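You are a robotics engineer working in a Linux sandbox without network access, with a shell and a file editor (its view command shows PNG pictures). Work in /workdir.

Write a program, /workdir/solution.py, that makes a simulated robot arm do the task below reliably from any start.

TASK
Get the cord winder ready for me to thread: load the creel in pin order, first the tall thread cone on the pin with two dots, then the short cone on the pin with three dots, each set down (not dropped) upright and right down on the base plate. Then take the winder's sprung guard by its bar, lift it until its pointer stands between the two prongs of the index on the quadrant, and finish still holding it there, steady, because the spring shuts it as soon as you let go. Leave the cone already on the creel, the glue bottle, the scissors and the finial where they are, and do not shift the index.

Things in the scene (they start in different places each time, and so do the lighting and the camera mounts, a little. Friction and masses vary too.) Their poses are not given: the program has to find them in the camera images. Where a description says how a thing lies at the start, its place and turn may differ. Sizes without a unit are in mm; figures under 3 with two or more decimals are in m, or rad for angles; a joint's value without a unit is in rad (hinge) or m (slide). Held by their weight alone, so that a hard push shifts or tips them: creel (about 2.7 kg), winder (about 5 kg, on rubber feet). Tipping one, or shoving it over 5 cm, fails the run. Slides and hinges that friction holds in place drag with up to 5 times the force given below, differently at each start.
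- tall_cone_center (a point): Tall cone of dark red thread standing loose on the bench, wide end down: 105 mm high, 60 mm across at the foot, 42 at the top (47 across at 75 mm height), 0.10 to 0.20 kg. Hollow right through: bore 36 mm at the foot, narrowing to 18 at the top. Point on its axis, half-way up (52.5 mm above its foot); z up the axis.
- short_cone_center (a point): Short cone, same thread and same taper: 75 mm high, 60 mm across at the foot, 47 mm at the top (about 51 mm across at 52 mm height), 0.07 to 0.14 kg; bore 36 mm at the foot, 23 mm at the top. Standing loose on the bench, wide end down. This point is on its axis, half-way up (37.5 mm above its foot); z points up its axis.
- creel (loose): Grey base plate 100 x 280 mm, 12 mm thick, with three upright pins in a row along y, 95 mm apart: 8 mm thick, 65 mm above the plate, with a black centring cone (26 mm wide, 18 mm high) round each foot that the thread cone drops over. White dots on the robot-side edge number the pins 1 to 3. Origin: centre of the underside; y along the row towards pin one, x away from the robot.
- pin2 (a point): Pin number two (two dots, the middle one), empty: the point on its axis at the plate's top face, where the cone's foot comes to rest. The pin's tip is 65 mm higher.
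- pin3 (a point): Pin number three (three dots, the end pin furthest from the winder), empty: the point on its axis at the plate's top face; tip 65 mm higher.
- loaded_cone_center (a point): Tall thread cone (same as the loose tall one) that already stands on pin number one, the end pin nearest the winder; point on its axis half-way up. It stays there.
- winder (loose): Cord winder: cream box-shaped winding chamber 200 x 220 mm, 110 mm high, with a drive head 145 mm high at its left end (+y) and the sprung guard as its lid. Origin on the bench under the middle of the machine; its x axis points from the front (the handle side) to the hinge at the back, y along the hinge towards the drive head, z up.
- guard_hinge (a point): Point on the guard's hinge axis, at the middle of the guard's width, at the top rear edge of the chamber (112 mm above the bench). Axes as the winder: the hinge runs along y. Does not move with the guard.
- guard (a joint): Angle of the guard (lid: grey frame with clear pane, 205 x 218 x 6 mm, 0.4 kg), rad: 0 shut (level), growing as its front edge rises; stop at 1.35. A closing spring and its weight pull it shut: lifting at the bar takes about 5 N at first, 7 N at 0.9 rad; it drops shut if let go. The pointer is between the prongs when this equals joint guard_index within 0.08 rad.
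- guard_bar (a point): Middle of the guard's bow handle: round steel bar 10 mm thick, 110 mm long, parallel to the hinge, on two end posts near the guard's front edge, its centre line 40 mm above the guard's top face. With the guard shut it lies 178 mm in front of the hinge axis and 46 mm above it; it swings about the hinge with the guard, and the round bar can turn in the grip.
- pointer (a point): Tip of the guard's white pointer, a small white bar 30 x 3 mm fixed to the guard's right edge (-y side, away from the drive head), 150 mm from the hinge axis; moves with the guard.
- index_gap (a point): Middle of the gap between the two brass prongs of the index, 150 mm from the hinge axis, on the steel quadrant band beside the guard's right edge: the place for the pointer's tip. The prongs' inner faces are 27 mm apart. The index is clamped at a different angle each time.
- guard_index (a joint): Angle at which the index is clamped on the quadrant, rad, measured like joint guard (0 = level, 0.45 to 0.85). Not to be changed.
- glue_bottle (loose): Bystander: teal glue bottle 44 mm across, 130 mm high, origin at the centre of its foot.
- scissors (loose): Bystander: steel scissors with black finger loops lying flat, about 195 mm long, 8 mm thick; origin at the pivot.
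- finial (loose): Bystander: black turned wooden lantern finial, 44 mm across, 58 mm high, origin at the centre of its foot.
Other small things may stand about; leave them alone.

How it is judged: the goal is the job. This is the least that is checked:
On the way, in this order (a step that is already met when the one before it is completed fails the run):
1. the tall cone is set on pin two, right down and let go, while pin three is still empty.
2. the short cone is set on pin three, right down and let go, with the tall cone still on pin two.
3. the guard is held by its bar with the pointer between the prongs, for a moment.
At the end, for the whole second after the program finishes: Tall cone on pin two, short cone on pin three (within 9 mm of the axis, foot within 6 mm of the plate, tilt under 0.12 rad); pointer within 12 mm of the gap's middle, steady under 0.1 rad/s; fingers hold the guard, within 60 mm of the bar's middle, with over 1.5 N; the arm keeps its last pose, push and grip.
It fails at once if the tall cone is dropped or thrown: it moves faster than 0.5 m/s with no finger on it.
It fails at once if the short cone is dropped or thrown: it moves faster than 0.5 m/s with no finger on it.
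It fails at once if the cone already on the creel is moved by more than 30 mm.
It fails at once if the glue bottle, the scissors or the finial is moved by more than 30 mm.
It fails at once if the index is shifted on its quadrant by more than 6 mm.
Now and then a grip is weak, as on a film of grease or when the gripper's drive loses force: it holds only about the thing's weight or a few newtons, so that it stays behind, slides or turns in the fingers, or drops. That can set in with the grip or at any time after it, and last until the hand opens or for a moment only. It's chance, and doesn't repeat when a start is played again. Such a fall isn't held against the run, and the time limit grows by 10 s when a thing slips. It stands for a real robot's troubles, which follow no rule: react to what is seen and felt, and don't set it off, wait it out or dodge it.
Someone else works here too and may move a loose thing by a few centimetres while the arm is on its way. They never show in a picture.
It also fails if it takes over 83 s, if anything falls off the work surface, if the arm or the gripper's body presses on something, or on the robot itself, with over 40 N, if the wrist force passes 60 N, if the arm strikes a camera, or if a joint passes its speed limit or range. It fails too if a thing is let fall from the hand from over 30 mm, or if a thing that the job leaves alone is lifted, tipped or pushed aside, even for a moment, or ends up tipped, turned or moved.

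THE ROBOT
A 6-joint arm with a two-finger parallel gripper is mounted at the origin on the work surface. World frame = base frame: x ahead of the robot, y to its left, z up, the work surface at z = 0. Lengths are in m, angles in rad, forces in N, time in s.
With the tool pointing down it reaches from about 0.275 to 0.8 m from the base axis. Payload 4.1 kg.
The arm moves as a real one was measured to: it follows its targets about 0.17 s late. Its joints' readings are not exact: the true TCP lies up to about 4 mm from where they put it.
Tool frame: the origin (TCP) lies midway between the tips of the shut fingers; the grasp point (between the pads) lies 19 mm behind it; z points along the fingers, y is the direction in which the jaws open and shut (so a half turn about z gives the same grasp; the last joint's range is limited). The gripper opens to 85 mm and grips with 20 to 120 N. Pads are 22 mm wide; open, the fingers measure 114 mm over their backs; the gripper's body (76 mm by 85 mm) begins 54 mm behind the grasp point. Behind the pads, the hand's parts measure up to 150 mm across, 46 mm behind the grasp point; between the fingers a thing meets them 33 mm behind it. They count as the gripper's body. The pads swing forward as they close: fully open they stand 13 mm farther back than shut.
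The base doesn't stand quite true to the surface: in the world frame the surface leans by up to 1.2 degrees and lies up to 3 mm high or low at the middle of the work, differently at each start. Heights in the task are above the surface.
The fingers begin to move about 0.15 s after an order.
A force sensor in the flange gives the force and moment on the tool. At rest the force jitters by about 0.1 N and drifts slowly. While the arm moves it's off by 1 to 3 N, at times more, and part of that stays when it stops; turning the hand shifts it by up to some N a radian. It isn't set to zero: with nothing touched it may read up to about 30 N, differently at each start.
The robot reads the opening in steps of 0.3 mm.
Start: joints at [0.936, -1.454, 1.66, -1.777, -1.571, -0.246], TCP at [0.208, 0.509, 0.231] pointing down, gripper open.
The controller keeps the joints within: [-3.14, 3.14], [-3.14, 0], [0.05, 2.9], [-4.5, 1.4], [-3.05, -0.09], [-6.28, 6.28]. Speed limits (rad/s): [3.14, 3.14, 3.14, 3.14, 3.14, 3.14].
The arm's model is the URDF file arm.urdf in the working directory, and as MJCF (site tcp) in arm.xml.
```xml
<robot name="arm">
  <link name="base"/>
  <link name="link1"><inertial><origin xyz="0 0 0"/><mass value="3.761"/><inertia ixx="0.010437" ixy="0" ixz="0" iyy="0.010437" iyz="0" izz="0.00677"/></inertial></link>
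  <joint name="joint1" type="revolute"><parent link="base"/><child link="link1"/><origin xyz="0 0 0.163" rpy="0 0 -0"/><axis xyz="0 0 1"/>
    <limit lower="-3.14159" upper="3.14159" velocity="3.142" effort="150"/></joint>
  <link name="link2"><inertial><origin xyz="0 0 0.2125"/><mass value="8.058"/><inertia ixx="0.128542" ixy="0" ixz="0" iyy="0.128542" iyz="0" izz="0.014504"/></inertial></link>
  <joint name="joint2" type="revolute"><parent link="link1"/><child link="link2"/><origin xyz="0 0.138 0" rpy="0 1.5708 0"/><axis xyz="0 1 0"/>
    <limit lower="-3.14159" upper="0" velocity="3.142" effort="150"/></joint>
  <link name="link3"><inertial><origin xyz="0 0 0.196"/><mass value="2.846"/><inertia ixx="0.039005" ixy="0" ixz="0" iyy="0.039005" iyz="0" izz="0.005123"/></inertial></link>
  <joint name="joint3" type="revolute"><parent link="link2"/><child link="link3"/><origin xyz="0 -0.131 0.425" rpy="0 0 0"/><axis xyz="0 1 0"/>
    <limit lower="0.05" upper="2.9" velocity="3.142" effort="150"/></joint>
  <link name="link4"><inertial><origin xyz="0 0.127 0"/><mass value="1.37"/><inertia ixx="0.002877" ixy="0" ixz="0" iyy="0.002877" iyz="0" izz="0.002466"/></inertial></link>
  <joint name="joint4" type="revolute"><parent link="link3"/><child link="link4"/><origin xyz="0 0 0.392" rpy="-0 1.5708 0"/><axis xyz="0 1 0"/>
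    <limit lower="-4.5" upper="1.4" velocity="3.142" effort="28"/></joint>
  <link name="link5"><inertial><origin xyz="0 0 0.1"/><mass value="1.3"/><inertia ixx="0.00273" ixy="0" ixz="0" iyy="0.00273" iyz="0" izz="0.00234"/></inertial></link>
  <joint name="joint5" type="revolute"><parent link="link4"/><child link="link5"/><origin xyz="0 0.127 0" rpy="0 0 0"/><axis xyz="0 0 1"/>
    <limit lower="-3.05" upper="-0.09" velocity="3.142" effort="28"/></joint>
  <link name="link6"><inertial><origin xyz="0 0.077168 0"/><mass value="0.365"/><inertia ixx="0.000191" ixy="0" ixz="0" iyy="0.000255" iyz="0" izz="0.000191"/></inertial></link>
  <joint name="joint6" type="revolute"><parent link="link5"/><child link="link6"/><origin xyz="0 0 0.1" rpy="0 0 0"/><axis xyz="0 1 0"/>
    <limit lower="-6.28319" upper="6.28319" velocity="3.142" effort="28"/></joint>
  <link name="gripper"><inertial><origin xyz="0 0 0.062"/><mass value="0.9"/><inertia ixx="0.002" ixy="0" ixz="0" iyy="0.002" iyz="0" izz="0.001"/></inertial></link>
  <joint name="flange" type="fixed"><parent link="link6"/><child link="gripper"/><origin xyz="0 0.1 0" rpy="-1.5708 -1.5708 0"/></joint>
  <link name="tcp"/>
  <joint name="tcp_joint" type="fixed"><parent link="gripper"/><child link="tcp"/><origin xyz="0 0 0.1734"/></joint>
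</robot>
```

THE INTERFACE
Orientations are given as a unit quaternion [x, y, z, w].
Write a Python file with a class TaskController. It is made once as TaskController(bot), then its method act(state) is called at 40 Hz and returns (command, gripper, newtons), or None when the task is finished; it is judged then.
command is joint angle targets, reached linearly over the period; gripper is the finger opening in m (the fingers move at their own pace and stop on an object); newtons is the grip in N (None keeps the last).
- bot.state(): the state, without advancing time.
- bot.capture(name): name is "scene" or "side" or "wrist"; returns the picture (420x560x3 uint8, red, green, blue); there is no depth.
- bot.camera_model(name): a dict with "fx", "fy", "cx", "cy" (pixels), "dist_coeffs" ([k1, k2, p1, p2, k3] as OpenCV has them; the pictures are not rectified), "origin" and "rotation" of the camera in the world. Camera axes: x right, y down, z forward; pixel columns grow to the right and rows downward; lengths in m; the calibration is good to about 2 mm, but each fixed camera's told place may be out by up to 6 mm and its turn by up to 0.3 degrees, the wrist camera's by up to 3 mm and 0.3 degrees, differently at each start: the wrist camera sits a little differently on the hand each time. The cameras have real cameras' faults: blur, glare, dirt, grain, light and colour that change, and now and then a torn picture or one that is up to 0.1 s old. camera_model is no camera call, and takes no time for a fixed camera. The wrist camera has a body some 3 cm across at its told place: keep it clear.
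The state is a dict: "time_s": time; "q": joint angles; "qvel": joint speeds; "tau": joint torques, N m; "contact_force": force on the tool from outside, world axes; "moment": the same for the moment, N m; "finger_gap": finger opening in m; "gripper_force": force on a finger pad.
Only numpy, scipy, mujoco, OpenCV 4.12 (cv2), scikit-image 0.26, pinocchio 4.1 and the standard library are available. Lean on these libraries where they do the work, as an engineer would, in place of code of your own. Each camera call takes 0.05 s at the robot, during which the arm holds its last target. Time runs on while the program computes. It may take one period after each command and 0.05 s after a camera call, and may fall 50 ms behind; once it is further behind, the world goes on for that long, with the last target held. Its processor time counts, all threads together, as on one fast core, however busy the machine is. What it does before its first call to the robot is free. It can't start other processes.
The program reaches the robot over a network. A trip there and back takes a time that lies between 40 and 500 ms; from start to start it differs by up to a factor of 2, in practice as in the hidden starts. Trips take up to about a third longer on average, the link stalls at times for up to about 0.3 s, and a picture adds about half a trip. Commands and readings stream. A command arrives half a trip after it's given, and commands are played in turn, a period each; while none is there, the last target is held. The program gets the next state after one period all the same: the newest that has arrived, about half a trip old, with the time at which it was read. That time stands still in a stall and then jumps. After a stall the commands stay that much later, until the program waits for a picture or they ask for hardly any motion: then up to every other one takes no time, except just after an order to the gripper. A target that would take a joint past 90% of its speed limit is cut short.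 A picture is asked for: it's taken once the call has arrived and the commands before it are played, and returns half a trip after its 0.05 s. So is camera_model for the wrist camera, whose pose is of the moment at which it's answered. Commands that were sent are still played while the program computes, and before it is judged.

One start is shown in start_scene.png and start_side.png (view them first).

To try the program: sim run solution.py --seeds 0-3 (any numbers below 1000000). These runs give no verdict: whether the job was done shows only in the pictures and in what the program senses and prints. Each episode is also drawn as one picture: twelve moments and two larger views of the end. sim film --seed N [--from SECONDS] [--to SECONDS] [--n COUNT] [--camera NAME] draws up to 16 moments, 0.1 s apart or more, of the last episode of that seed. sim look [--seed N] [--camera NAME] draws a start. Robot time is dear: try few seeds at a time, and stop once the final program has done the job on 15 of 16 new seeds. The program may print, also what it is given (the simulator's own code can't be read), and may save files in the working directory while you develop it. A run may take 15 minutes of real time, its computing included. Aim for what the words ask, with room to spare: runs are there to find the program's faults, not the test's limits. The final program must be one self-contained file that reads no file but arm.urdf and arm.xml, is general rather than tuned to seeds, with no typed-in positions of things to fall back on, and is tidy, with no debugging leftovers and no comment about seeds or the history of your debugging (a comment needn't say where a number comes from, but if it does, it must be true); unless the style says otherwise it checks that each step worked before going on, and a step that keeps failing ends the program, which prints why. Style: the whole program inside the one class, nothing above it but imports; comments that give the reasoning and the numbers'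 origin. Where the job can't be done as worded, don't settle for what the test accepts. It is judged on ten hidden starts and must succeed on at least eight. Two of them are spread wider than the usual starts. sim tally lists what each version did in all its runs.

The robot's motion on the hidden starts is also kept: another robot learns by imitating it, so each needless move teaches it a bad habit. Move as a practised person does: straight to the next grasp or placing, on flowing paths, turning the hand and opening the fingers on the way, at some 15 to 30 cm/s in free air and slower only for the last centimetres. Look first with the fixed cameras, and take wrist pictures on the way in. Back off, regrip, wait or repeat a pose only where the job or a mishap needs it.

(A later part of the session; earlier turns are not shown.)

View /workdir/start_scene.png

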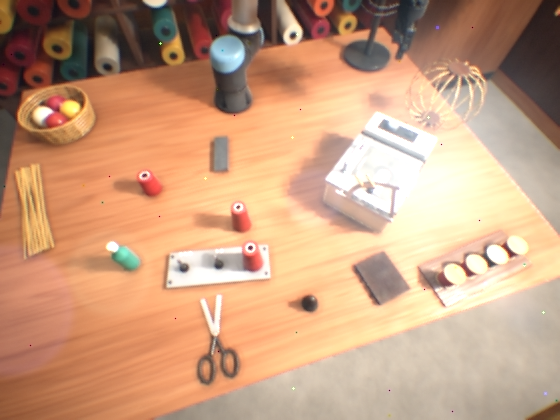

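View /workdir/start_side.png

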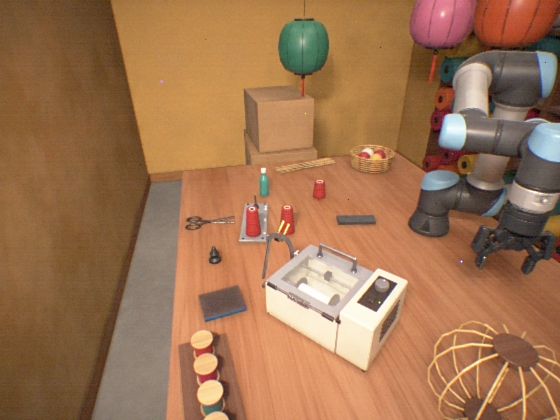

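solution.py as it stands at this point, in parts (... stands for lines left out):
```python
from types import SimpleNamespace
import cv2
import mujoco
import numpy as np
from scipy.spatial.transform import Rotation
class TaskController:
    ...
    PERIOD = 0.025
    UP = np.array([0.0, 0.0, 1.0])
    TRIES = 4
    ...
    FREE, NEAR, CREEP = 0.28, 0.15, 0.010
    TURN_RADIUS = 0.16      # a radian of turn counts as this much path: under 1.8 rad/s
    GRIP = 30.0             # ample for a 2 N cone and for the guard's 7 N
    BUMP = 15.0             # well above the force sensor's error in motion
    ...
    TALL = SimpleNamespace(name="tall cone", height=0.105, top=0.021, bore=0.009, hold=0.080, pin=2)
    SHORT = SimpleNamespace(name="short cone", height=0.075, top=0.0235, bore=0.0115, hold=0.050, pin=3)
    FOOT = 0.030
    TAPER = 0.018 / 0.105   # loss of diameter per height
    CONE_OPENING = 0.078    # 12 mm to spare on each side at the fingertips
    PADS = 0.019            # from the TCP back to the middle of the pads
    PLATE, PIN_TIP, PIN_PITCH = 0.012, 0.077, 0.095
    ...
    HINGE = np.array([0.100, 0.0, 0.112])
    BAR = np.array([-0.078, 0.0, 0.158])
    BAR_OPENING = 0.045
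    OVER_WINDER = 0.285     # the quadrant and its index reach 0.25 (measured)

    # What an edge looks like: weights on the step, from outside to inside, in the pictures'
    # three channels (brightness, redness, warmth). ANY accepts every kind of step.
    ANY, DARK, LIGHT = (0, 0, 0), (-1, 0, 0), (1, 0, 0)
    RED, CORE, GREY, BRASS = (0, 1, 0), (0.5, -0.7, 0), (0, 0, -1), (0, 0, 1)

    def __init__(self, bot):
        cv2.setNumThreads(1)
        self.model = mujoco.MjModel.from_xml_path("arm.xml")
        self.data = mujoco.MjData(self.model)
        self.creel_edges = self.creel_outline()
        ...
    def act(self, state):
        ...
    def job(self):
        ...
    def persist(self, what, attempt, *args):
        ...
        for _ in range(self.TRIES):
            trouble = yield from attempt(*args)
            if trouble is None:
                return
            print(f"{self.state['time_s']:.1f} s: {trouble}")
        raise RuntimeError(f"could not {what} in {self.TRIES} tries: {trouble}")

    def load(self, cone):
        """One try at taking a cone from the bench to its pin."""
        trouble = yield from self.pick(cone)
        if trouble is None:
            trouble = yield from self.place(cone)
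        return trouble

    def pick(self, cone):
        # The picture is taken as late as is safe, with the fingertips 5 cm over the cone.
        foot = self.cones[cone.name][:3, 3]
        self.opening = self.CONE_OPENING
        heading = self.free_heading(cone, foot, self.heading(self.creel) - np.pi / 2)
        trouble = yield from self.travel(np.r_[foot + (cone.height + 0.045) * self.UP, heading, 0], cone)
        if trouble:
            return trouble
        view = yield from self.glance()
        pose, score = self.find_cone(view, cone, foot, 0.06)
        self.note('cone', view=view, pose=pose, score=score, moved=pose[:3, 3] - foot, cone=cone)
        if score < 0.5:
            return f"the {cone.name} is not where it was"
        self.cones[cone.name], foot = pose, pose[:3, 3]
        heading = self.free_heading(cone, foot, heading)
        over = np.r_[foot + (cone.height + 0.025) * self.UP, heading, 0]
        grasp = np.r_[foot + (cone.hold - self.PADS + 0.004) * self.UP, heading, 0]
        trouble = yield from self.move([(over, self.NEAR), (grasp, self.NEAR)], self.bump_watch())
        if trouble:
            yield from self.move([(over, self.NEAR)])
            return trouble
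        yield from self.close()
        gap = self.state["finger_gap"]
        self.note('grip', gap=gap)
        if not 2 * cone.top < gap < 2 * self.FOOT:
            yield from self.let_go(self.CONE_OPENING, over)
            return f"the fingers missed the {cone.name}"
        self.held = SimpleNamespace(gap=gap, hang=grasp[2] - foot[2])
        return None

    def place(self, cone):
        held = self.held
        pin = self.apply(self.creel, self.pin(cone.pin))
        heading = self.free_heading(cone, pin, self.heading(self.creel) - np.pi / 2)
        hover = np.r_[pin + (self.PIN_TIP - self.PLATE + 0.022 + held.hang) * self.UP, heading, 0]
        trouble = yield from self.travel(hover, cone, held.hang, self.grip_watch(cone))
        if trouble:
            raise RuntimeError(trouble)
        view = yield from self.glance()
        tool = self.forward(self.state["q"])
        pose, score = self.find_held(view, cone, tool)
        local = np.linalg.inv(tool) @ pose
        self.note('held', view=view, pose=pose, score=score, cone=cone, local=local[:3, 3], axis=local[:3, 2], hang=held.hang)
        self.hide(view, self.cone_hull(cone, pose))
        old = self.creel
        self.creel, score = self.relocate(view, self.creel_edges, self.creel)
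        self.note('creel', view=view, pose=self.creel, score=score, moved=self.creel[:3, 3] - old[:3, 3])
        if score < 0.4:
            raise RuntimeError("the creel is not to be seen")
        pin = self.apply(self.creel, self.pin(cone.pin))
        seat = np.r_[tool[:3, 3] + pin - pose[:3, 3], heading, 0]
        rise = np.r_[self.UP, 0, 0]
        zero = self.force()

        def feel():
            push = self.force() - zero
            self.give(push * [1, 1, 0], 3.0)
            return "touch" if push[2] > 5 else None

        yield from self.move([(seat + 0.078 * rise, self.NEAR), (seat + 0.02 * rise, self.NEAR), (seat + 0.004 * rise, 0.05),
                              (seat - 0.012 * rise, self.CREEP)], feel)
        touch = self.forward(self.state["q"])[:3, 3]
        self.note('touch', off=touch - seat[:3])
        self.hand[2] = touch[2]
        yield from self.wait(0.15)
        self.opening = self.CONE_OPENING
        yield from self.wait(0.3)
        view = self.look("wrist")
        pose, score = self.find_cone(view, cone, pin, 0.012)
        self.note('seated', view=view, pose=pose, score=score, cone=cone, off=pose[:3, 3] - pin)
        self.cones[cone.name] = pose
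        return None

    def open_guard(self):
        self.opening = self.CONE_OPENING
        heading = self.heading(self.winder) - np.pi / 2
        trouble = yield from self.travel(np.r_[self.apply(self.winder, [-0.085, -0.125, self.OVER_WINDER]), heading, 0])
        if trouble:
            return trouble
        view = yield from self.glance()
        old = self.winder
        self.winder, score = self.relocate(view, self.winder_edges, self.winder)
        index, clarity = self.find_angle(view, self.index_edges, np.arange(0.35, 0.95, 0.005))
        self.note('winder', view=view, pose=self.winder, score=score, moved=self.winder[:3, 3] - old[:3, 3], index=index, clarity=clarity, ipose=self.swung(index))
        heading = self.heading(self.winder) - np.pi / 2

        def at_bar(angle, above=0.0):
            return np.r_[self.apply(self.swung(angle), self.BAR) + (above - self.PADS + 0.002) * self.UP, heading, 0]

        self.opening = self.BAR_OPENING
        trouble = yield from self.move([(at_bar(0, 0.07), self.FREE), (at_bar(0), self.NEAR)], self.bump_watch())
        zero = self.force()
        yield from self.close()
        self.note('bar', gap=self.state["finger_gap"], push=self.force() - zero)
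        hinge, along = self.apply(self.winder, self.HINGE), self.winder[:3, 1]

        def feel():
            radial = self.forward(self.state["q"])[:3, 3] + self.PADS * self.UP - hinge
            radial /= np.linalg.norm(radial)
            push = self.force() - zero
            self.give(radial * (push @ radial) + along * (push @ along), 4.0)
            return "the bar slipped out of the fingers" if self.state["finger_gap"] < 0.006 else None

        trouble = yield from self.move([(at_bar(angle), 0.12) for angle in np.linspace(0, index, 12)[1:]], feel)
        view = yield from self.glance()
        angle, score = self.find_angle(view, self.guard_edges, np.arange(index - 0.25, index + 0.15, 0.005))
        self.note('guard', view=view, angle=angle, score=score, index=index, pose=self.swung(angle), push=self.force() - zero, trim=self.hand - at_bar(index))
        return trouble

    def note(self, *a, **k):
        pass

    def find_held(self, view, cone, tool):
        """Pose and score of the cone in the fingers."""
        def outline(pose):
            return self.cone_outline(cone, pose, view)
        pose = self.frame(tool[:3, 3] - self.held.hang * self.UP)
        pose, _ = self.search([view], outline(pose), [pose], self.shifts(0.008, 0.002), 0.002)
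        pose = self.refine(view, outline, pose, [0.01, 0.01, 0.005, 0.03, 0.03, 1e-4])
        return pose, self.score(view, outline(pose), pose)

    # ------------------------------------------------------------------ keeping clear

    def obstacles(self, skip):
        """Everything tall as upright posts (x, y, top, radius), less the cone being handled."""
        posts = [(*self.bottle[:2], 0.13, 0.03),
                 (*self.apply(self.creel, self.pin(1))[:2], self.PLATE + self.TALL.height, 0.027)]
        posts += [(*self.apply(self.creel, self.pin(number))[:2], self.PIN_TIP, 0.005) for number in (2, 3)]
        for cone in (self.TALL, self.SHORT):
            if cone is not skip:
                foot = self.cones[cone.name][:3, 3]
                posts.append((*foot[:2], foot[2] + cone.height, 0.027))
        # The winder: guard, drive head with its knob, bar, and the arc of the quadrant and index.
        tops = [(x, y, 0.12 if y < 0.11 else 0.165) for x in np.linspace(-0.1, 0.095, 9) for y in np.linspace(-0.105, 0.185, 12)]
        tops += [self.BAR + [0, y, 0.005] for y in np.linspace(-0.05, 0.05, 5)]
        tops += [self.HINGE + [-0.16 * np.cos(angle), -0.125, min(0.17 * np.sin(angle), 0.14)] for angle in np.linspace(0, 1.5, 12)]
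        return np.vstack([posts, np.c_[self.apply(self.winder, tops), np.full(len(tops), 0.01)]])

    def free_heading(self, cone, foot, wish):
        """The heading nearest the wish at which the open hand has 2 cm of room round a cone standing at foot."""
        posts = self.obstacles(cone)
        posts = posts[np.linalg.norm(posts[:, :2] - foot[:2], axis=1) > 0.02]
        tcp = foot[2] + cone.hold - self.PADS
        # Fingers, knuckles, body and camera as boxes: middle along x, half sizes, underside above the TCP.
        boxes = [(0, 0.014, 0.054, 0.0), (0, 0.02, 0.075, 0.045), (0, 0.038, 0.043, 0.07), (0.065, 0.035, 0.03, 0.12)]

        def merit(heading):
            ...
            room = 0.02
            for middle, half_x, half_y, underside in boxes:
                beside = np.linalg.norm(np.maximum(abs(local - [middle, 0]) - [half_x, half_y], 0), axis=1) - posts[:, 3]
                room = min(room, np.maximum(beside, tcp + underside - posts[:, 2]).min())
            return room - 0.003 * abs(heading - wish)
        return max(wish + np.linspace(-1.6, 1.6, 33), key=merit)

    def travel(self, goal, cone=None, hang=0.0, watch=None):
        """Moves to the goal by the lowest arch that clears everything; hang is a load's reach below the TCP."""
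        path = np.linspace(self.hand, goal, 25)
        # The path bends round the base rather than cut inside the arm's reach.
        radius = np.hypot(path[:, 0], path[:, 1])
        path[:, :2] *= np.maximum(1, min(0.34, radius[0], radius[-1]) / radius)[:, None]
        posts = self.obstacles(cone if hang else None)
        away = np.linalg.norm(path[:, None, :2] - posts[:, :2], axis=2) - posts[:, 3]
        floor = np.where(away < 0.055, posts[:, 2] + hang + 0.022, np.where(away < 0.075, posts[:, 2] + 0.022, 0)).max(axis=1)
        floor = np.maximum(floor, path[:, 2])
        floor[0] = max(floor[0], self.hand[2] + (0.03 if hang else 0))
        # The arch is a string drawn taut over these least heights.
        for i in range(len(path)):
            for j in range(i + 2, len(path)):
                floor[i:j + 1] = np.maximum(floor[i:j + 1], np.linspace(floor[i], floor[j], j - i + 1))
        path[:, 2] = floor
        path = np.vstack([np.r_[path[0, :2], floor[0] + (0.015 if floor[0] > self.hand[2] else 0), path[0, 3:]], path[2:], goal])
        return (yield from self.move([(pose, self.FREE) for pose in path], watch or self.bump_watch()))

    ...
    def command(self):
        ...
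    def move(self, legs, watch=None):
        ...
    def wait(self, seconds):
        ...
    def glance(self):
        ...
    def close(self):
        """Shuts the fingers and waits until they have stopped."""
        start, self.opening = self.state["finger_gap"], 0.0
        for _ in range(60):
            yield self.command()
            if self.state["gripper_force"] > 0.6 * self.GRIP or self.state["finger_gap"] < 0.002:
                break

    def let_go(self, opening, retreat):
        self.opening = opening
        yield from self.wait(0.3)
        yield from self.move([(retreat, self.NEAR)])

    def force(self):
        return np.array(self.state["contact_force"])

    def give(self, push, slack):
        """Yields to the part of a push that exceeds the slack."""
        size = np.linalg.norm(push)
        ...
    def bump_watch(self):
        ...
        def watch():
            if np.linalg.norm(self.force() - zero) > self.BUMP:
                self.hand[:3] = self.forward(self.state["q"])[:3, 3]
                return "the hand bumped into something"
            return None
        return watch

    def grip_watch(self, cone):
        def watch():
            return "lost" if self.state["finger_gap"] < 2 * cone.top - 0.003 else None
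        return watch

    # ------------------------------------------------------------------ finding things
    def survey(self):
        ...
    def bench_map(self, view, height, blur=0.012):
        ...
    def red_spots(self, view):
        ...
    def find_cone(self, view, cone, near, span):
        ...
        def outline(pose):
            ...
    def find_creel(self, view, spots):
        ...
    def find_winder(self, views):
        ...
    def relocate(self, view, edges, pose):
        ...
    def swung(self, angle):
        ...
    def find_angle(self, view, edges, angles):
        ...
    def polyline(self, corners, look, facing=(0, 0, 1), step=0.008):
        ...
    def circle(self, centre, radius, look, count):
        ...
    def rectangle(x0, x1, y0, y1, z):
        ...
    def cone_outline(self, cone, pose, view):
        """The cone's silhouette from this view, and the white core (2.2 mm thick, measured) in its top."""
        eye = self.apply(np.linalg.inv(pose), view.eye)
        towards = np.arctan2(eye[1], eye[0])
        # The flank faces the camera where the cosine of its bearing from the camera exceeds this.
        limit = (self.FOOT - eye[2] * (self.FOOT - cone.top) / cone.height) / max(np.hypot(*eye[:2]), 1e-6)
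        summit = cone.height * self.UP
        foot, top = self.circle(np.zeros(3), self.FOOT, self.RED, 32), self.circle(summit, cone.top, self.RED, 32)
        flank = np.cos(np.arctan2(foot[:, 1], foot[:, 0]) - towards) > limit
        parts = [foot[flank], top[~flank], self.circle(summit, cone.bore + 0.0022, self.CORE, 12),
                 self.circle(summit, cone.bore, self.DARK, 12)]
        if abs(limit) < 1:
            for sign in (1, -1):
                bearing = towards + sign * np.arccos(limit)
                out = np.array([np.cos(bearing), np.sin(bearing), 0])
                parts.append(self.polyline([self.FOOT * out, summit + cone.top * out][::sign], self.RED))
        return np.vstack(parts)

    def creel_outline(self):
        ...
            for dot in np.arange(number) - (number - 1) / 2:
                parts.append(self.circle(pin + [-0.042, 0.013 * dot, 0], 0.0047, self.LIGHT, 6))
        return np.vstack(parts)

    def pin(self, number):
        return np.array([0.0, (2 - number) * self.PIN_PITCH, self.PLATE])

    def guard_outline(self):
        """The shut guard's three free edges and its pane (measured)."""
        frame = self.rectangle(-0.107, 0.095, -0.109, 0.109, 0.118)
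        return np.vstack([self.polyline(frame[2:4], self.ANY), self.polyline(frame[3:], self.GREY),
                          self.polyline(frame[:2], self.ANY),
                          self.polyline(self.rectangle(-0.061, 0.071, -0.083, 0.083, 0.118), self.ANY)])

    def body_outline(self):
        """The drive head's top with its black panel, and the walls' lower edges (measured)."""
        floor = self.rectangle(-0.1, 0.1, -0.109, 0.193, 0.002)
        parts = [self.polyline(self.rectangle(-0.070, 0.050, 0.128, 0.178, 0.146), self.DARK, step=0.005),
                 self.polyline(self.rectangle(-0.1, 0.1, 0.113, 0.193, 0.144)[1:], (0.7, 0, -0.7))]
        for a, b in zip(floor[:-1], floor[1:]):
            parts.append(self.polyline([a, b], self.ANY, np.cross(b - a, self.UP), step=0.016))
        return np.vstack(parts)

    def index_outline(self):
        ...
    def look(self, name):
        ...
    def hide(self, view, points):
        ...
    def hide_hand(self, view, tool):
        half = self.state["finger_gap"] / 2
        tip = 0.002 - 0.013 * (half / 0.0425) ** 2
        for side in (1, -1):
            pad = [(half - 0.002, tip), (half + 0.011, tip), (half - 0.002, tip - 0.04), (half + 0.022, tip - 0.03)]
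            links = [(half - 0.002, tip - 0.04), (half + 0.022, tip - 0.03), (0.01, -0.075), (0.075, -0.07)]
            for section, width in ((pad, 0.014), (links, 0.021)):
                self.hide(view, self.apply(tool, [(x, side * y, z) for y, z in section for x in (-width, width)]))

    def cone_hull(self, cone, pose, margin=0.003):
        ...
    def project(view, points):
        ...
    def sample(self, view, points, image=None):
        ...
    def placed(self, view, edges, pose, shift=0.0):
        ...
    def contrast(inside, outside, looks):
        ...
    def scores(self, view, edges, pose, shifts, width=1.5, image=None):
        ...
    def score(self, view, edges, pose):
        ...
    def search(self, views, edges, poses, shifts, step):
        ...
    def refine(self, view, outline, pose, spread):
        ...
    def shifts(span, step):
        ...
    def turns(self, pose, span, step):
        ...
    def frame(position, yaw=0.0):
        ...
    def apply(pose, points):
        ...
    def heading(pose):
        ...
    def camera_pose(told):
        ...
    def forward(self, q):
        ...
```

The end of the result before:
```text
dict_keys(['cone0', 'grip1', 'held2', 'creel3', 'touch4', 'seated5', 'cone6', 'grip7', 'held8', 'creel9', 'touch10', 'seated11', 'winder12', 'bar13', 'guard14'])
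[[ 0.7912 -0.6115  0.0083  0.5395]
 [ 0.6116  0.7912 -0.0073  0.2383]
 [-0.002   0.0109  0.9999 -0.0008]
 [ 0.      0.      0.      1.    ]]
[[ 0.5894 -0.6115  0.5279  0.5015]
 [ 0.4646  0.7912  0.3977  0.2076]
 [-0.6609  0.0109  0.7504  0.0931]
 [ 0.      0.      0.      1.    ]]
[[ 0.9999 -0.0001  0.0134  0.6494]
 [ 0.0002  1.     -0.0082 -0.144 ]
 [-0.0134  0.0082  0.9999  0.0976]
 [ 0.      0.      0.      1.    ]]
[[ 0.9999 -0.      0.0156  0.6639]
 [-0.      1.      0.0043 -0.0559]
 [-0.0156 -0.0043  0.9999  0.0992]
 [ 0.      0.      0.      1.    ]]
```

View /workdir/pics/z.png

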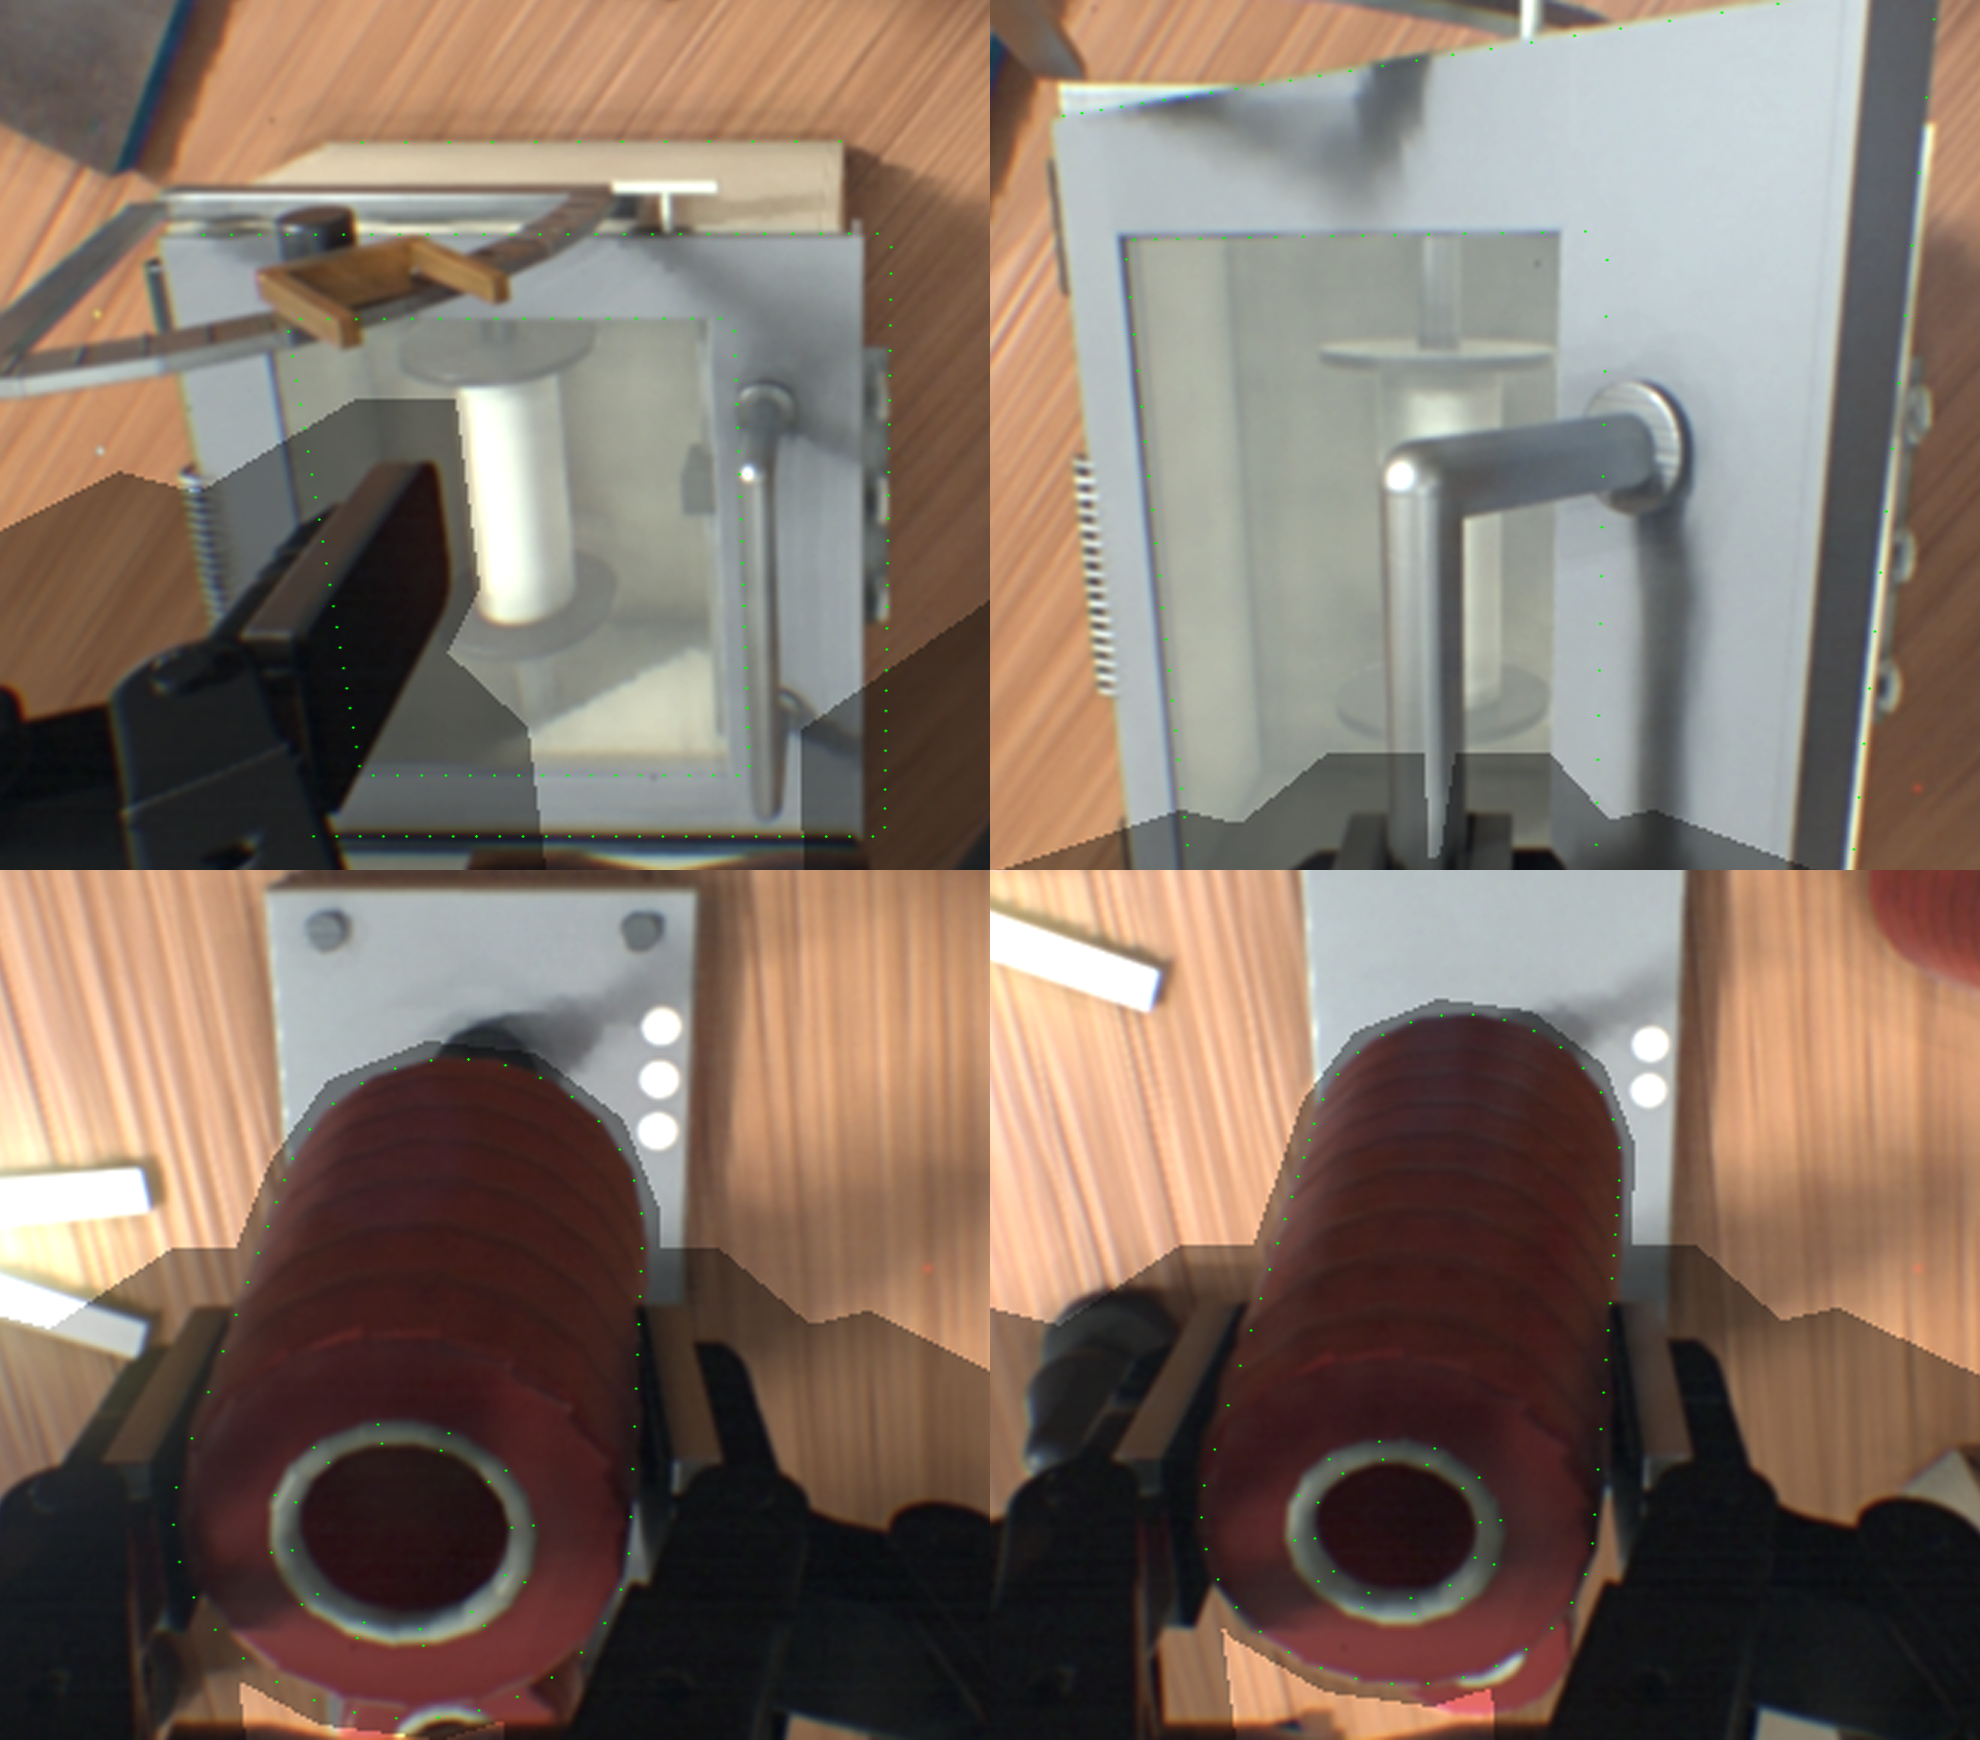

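```bash
cd /workdir; python - <<'E'
s=open('solution.py').read()
def rep(a,b,n=1):
    global s
    assert s.count(a)>=1,a
    s=s.replace(a,b)
def between(a,b,new):
    global s
    i=s.index(a);j=s.index(b,i);s=s[:i]+new+s[j:]
between('    def guard_outline(self):','    def body_outline','''    def guard_outline(self):
        """The shut guard: its free edges, its pane, the bar and the pointer (measured)."""
        frame = self.rectangle(-0.107, 0.095, -0.109, 0.109, 0.118)
        front = self.polyline(frame[3:], self.ANY, step=0.005)
        # Fittings on the front wall stick out below the middle of the front edge and would draw it.
        return np.vstack([self.polyline(frame[2:4], self.ANY), front[abs(front[:, 1]) > 0.05], self.polyline(frame[:2], self.ANY),
                          self.polyline(self.rectangle(-0.061, 0.071, -0.083, 0.083, 0.118), self.PANE, step=0.006),
                          self.polyline(self.rectangle(-0.083, -0.073, -0.055, 0.055, self.BAR[2]), self.ANY),
                          self.polyline(self.rectangle(-0.065, -0.035, -0.1235, -0.1205, 0.114), self.LIGHT)])

''')
rep('''            parts.append(self.polyline([a, b], self.ANY, np.cross(b - a, self.UP), step=0.016))
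''','''            parts.append(self.polyline([a, b], self.ANY, np.cross(b - a, self.UP), step=0.016))
        parts.append(self.polyline([floor[0], floor[0] + 0.1 * self.UP], self.ANY, (0, -1, 0)))
''')
rep("RED, CORE, GREY, BRASS = (0, 1, 0), (0.5, -0.7, 0), (0, 0, -1), (0, 0, 1)","RED, CORE, GREY, BRASS, PANE = (0, 1, 0), (0.5, -0.7, 0), (0, 0, -1), (0, 0, 1), (0, 0, 2)")
rep("cone.bore + 0.0022","cone.bore + 0.0025");rep("summit, cone.bore, self.DARK","summit, cone.bore - 0.0004, self.DARK");rep("2.2 mm thick","3 mm thick")
rep("(0.01, -0.075), (0.075, -0.07)]","(half / 2 + 0.008, -0.075), (0.075, -0.07)]")
rep("tip = 0.002 - 0.013","tip = -0.013");rep("(pad, 0.014), (links, 0.021)","(pad, 0.013), (links, 0.02)")
between('    def load(self, cone):','    def note(self','''    def load(self, cone):
        """One try at taking a cone from wherever it stands to its pin."""
        if self.cones[cone.name] is None:
            yield from self.seek(cone)
        if self.on_pin(cone):
            return None
        trouble = yield from self.pick(cone)
        if trouble or self.on_pin(cone):
            return trouble
        return (yield from self.carry(cone)) or (yield from self.place(cone))

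    def on_pin(self, cone):
        """Whether the cone was last seen round its pin and down on the plate; the bore allows 5 mm of play."""
        if self.cones[cone.name] is None:
            return False
        off = self.cones[cone.name][:3, 3] - self.apply(self.creel, self.pin(cone.pin))
        return np.hypot(*off[:2]) < 0.008 and off[2] < 0.007

    def seek(self, cone):
        raise RuntimeError("seek")
        yield

    def pick(self, cone):
        # The picture is taken as late as is safe, with the fingertips 5 cm over the cone.
        foot = self.cones[cone.name][:3, 3]
        self.opening = self.CONE_OPENING
        heading = self.free_heading(cone, foot, self.heading(self.creel) - np.pi / 2)
        trouble = yield from self.travel(np.r_[foot + (cone.height + 0.045) * self.UP, heading, 0])
        if trouble:
            return trouble
        view = yield from self.glance()
        pose, score = self.find_cone(view, cone, foot, 0.06)
        self.note('cone', view=view, pose=pose, score=score, moved=pose[:3, 3] - foot, cone=cone)
        if score < 0.5:
            self.cones[cone.name] = None
            return f"the {cone.name} is not where it was"
        self.cones[cone.name], foot = pose, pose[:3, 3]
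        if self.on_pin(cone):
            return None
        heading = self.free_heading(cone, foot, heading)
        # Half open, the pads stand 4 mm farther back than shut.
        self.hang = cone.hold - self.PADS - 0.002
        over = np.r_[foot + (cone.height + 0.025) * self.UP, heading, 0]
        grasp = np.r_[foot + self.hang * self.UP, heading, 0]
        trouble = yield from self.move([(over, self.NEAR), (grasp, self.NEAR)], self.bump_watch())
        if trouble:
            return trouble
        yield from self.close()
        self.note('grip', gap=self.state["finger_gap"])
        if not 2 * cone.top < self.state["finger_gap"] < 2 * self.FOOT:
            yield from self.let_go(self.CONE_OPENING)
            return f"the fingers missed the {cone.name}"
        return None

    def carry(self, cone):
        """Takes the held cone to 22 mm over its pin's tip."""
        pin = self.apply(self.creel, self.pin(cone.pin))
        heading = self.free_heading(cone, pin, self.heading(self.creel) - np.pi / 2)
        hover = np.r_[pin + (self.PIN_TIP - self.PLATE + 0.022 + self.hang) * self.UP, heading, 0]
        bumped = self.bump_watch()
        trouble = yield from self.travel(hover, cone, lambda: self.lost(cone) or bumped())
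        if trouble:
            yield from self.give_up_cone(cone)
        return trouble

    def lost(self, cone):
        return f"the {cone.name} slipped out of the fingers" if self.state["finger_gap"] < 2 * cone.top - 0.004 else None

    def give_up_cone(self, cone):
        self.cones[cone.name] = self.frame(self.forward(self.state["q"])[:3, 3] * [1, 1, 0])
        yield from self.let_go(self.CONE_OPENING)

    def place(self, cone):
        view = yield from self.glance()
        tool = self.forward(self.state["q"])
        pose, score = self.find_held(view, cone, tool)
        local = np.linalg.inv(tool) @ pose
        self.note('held', view=SimpleNamespace(**{**vars(view), 'image': view.image.copy()}), pose=pose, score=score, cone=cone, local=local[:3, 3], axis=local[:3, 2], hang=self.hang)
        self.hide(view, self.cone_hull(cone, pose))
        old = self.creel
        self.creel, score = self.relocate(view, self.creel_edges, self.creel)
        self.note('creel', view=view, pose=self.creel, score=score, moved=self.creel[:3, 3] - old[:3, 3])
        if score < 0.4:
            raise RuntimeError("the creel is not to be seen")
        pin = self.apply(self.creel, self.pin(cone.pin))
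        seat = np.r_[tool[:3, 3] + pin - pose[:3, 3], self.hand[3], 0]
        rise = np.r_[self.UP, 0, 0]
        zero = self.force()

        def feel():
            push = self.force() - zero
            self.give(push * [1, 1, 0], 3.0)
            return self.lost(cone) or ("touch" if push[2] > 4 else None)

        yield from self.move([(seat + 0.078 * rise, self.NEAR), (seat + 0.02 * rise, self.NEAR), (seat + 0.006 * rise, 0.05),
                              (seat - 0.012 * rise, self.CREEP)], feel)
        touch = self.forward(self.state["q"])[:3, 3]
        self.note('touch', off=touch - seat[:3], kin=touch[2] - pin[2] - self.hang)
        self.hand[2] = touch[2]
        yield from self.let_go(self.CONE_OPENING)
        view = self.look("wrist")
        pose, score = self.find_cone(view, cone, pin, 0.012)
        self.note('seated', view=view, pose=pose, score=score, cone=cone, off=pose[:3, 3] - pin)
        self.cones[cone.name] = pose
        return None

    def open_guard(self):
        # The hand comes in past the quadrant, leaning so that the camera sees the prongs against
        # the grey guard, and most of the guard clear of the fingers.
        self.opening = self.CONE_OPENING
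        heading = self.heading(self.winder) - np.pi / 2
        trouble = yield from self.travel(np.r_[self.apply(self.winder, [-0.07, -0.10, self.OVER_WINDER]), heading, -0.22])
        if trouble:
            return trouble
        view = yield from self.glance()
        old = self.winder
        self.winder, score = self.relocate(view, self.winder_edges, self.winder)
        index, clarity = self.find_angle(view, self.index_edges, np.arange(0.35, 0.95, 0.005))
        self.note('winder', view=view, pose=self.winder, score=score, moved=self.winder[:3, 3] - old[:3, 3], index=index, clarity=clarity, ipose=self.swung(index))
        heading = self.heading(self.winder) - np.pi / 2

        def at_bar(angle, above=0.0):
            return np.r_[self.apply(self.swung(angle), self.BAR) + (above - self.PADS) * self.UP, heading, 0]

        self.opening = self.BAR_OPENING
        trouble = yield from self.move([(at_bar(0, 0.07), self.FREE), (at_bar(0), self.NEAR)], self.bump_watch())
        zero = self.force()
        yield from self.close()
        yield from self.wait(0.05)
        self.note('bar', gap=self.state["finger_gap"], push=(self.force() - zero) @ self.winder[:3, :3])
        hinge, along = self.apply(self.winder, self.HINGE), self.winder[:3, 1]

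        def feel():
            radial = self.forward(self.state["q"])[:3, 3] + self.PADS * self.UP - hinge
            radial /= np.linalg.norm(radial)
            push = self.force() - zero
            self.give(radial * (push @ radial) + along * (push @ along), 4.0)
            return "the bar slipped out of the fingers" if self.state["finger_gap"] < 0.006 else None

        trouble = yield from self.move([(at_bar(angle), 0.12) for angle in np.linspace(0, index, 12)[1:]], feel)
        view = yield from self.glance()
        pose, _ = self.search([view], self.guard_edges, [self.swung(index + more) for more in np.arange(-0.2, 0.1, 0.02)], self.shifts(0.004, 0.002), 0.002)
        pose = self.refine(view, lambda _: self.guard_edges, pose, [0.005, 0.005, 0.005, 0.01, 0.01, 0.01])
        bar = self.apply(np.linalg.inv(self.winder) @ pose, self.BAR) - self.HINGE
        angle = np.arctan2(bar[2], -bar[0]) - np.arctan2(0.046, 0.178)
        self.note('guard', view=view, angle=angle, r=np.hypot(bar[0], bar[2]), score=self.score(view, self.guard_edges, pose), index=index, pose=pose, push=(self.force() - zero) @ self.winder[:3, :3], trim=self.hand - at_bar(index))
        return trouble

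''')
rep("self.held.hang","self.hang")
between('    def let_go(self','    def force(','''    def let_go(self, opening):
        """Opens the fingers and waits until they are well on their way."""
        start, self.opening = self.state["finger_gap"], opening
        for _ in range(40):
            yield self.command()
            if self.state["gripper_force"] < 1 and self.state["finger_gap"] > min(start + 0.004, opening - 0.002):
                break

''')
i=s.index('    def grip_watch');j=s.index('    # -----',i);s=s[:i]+s[j:]
rep('''    def travel(self, goal, cone=None, hang=0.0, watch=None):
        """Moves to the goal by the lowest arch that clears everything; hang is a load's reach below the TCP."""
''','''    def travel(self, goal, load=None, watch=None):
        """Moves to the goal by the lowest arch on which the hand, and the cone it holds, clear everything."""
        hang = self.hang if load else 0.0
''')
rep("self.obstacles(cone if hang else None)","self.obstacles(load)")
rep("if cone is not skip:","if cone is not skip and self.cones[cone.name] is not None:")
open('solution.py','w').write(s)
E
OMP_NUM_THREADS=1 python dev/t1.py | cut -c1-120; sim run dev/run.py --seeds 2-5
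```

```text
0 0.42 W [0.5484 0.2353 0.0008] 0.66 0.65 C [ 0.6639 -0.0561  0.0002] -0.13 0.84 [0.71 0.64 0.51 0.61] [ 0.625 -0.42 ] [
1 0.44 W [0.483  0.2668 0.0006] 0.57 0.61 C [ 0.6282 -0.1786  0.0005] -0.03 0.82 [0.47 0.49 0.62 0.63] [ 0.635 -0.475] [
2 0.43 W [0.5422 0.2898 0.0004] 0.76 0.73 C [ 0.6096 -0.2075 -0.0001] -0.23 0.85 [0.76 0.65 0.48 0.56] [ 0.675 -0.39 ] [
3 0.43 W [0.5512 0.2363 0.0014] 1.16 0.72 C [ 0.5619 -0.2491  0.0004] -0.2 0.82 [0.71 0.62 0.41 0.52] [ 0.635 -0.43 ] [a
4 0.43 W [ 0.5106  0.2253 -0.0004] 0.72 0.62 C [ 0.6544 -0.1249 -0.0001] -0.2 0.81 [0.61 0.57 0.73 0.75] [ 0.67 -0.45] [
5 0.42 W [0.5654 0.2191 0.001 ] 0.92 0.7 C [ 0.5301 -0.2544 -0.0001] -0.23 0.8 [0.77 0.66 0.51 0.6 ] [ 0.615 -0.405] [ar
6 0.42 W [0.5012 0.3179 0.0003] 1.01 0.44 C [ 0.709  -0.032   0.0005] -0.15 0.86 [0.81 0.77 0.57 0.61] [ 0.6   -0.495] [
7 0.42 W [0.469  0.2849 0.0007] 0.72 0.65 C [ 0.5826 -0.0448  0.0001] 0.0 0.79 [0.72 0.68 0.53 0.62] [ 0.635 -0.4  ] [ar
8 0.47 W [ 0.4645  0.3176 -0.0003] 1.09 0.63 C [ 0.6768 -0.0518 -0.0002] -0.14 0.7 [0.71 0.69 0.57 0.6 ] [ 0.585 -0.435]
9 0.47 W [0.5092 0.2771 0.0003] 1.23 0.71 C [ 0.6509 -0.0597  0.0001] 0.02 0.8 [0.7  0.66 0.53 0.6 ] [ 0.67 -0.41] [arra
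10 0.47 W [0.5415 0.1541 0.001 ] 0.7 0.67 C [ 0.6841 -0.1047  0.0002] 0.01 0.87 [0.71 0.66 0.51 0.51] [ 0.65  -0.425] [a
11 0.45 W [ 0.5529  0.2045 -0.0013] 0.57 0.8 C [ 0.4763 -0.2153 -0.    ] -0.21 0.83 [0.75 0.72 0.55 0.54] [ 0.63  -0.475
seed 2: ran (18.42 s, 0.54 s of it while the program computed)
  peaks (forces smoothed over 0.04 s; joint_speed as a share of its limit): {'wrist_N': 10.65, 'joint_speed': 0.24}; upsets: ['tall_cone was moved 19 mm at 3.6 s']
  printed:
    4.27 cone {'score': 0.6167, 'moved': [16.5, -4.6, -7.1]}
    5.92 grip {'gap': 0.048}
    6.8 s: the hand bumped into something
    8.03 cone {'score': 0.6182, 'moved': [-4.5, 3.2, -8.1]}
    9.53 grip {'gap': 0.0482}
    10.2 s: the hand bumped into something
    11.52 cone {'score': 0.6283, 'moved': [-1.7, 0.9, -8.5]}
    13.02 grip {'gap': 0.0482}
    13.5 s: the hand bumped into something
    14.71 cone {'score': 0.6253, 'moved': [-1.9, 0.6, -8.7]}
    16.21 grip {'gap': 0.0482}
    16.7 s: the hand bumped into something
    Stopped: could not load the tall cone in 4 tries: the hand bumped into something
    tag 45944
seed 3: ran (24.78 s, 0.55 s of it while the program computed)
  peaks (forces smoothed over 0.04 s; joint_speed as a share of its limit): {'wrist_N': 31.15, 'joint_speed': 0.27}; upsets: ['tall_cone was moved 25 mm at 2.7 s']
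  printed:
    3.90 cone {'score': 0.7007, 'moved': [-12.3, 22.8, -4.3]}
    5.47 grip {'gap': 0.0469}
    7.22 held {'score': 0.6846, 'local': [-1.0, -0.1, 60.7], 'axis': [-0.005, 0.0173, -0.9998], 'hang': 0.059}
    7.22 creel {'score': 0.8283, 'moved': [-2.0, 1.5, -5.0]}
    9.19 touch {'off': [-0.1, 0.0, -1.4], 'kin': 0.0003}
    9.76 seated {'score': 0.5334, 'off': [-1.0, 0.1, -0.2]}
    11.58 cone {'score': 0.7851, 'moved': [0.0, 6.2, -5.7]}
    13.06 grip {'gap': 0.0526}
    14.54 held {'score': 0.7782, 'local': [-0.4, 0.5, 26.9], 'axis': [0.0076, 0.0182, -0.9998], 'hang': 0.029}
    14.54 creel {'score': 0.8096, 'moved': [0.1, 2.2, -1.4]}
    16.34 touch {'off': [-0.1, 0.0, 1.6], 'kin': -0.0004}
    17.18 seated {'score': 0.6704, 'off': [-0.5, -0.1, 1.6]}
    19.73 winder {'score': 0.7163, 'moved': [-5.3, 3.9, -3.1], 'index': 0.445, 'clarity': 0.735}
    21.66 bar {'gap': 0.0087, 'push': [0.7106, -0.5485, 1.0716]}
    23.15 guard {'angle': 0.4285, 'r': 0.1879, 'score': 0.6937, 'index': 0.445, 'push': [1.2957, -2.259, -10.4104], 'trim': [-1.1, -0.7, 0.8, 0.0, -0.0]}
    Both cones are on their pins and the guard is held at the index.
    tag 11234
seed 4: ran (17.06 s, 0.47 s of it while the program computed)
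  peaks (forces smoothed over 0.04 s; joint_speed as a share of its limit): {'wrist_N': 10.01, 'joint_speed': 0.26}
  printed:
    4.40 cone {'score': 0.7326, 'moved': [19.9, 8.3, 2.6]}
    5.87 grip {'gap': 0.0493}
    6.3 s: the hand bumped into something
    7.47 cone {'score': 0.7434, 'moved': [-1.5, 0.1, -2.8]}
    8.93 grip {'gap': 0.0488}
    9.4 s: the hand bumped into something
    10.53 cone {'score': 0.736, 'moved': [-1.3, 0.3, -2.5]}
    11.96 grip {'gap': 0.0488}
    12.4 s: the hand bumped into something
    13.56 cone {'score': 0.7438, 'moved': [-1.4, 0.4, -3.0]}
    15.01 grip {'gap': 0.0488}
    15.5 s: the hand bumped into something
    Stopped: could not load the tall cone in 4 tries: the hand bumped into something
    tag 34646
seed 5: ran (29.21 s, 0.5 s of it while the program computed)
  peaks (forces smoothed over 0.04 s; joint_speed as a share of its limit): {'wrist_N': 17.06, 'joint_speed': 0.27}
  printed:
    5.22 cone {'score': 0.7557, 'moved': [-2.8, 9.6, -12.8]}
    6.78 grip {'gap': 0.0482}
    7.1 s: the hand bumped into something
    8.34 cone {'score': 0.7554, 'moved': [-2.1, 0.3, -14.9]}
    9.99 grip {'gap': 0.0477}
    11.77 held {'score': 0.6981, 'local': [-0.8, 2.3, 57.6], 'axis': [0.0132, -0.0095, -0.9999], 'hang': 0.059}
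    11.77 creel {'score': 0.855, 'moved': [-4.4, 5.1, -11.4]}
    13.57 touch {'off': [0.0, 0.0, 0.7], 'kin': -0.0007}
    14.04 seated {'score': 0.5761, 'off': [0.9, -0.7, 0.6]}
    15.71 cone {'score': 0.7716, 'moved': [2.9, 7.9, -9.3]}
    17.22 grip {'gap': 0.0539}
    17.7 s: the hand bumped into something
    18.95 cone {'score': 0.7496, 'moved': [-1.4, 1.0, -10.2]}
    20.43 grip {'gap': 0.0537}
    21.0 s: the hand bumped into something
    22.21 cone {'score': 0.7614, 'moved': [-1.5, 1.1, -10.2]}
    23.73 grip {'gap': 0.0537}
    24.3 s: the hand bumped into something
    25.55 cone {'score': 0.7287, 'moved': [-1.6, 0.5, -9.6]}
    27.02 grip {'gap': 0.0537}
    27.6 s: the hand bumped into something
    Stopped: could not load the short cone in 4 tries: the hand bumped into something
    tag 54727
seed 2 drawn, picture: /workdir/pics/film_18_2.png
seed 3 drawn, picture: /workdir/pics/film_18_3.png
seed 4 drawn, picture: /workdir/pics/film_18_4.png
seed 5 drawn, picture: /workdir/pics/film_18_5.png
4 run
```

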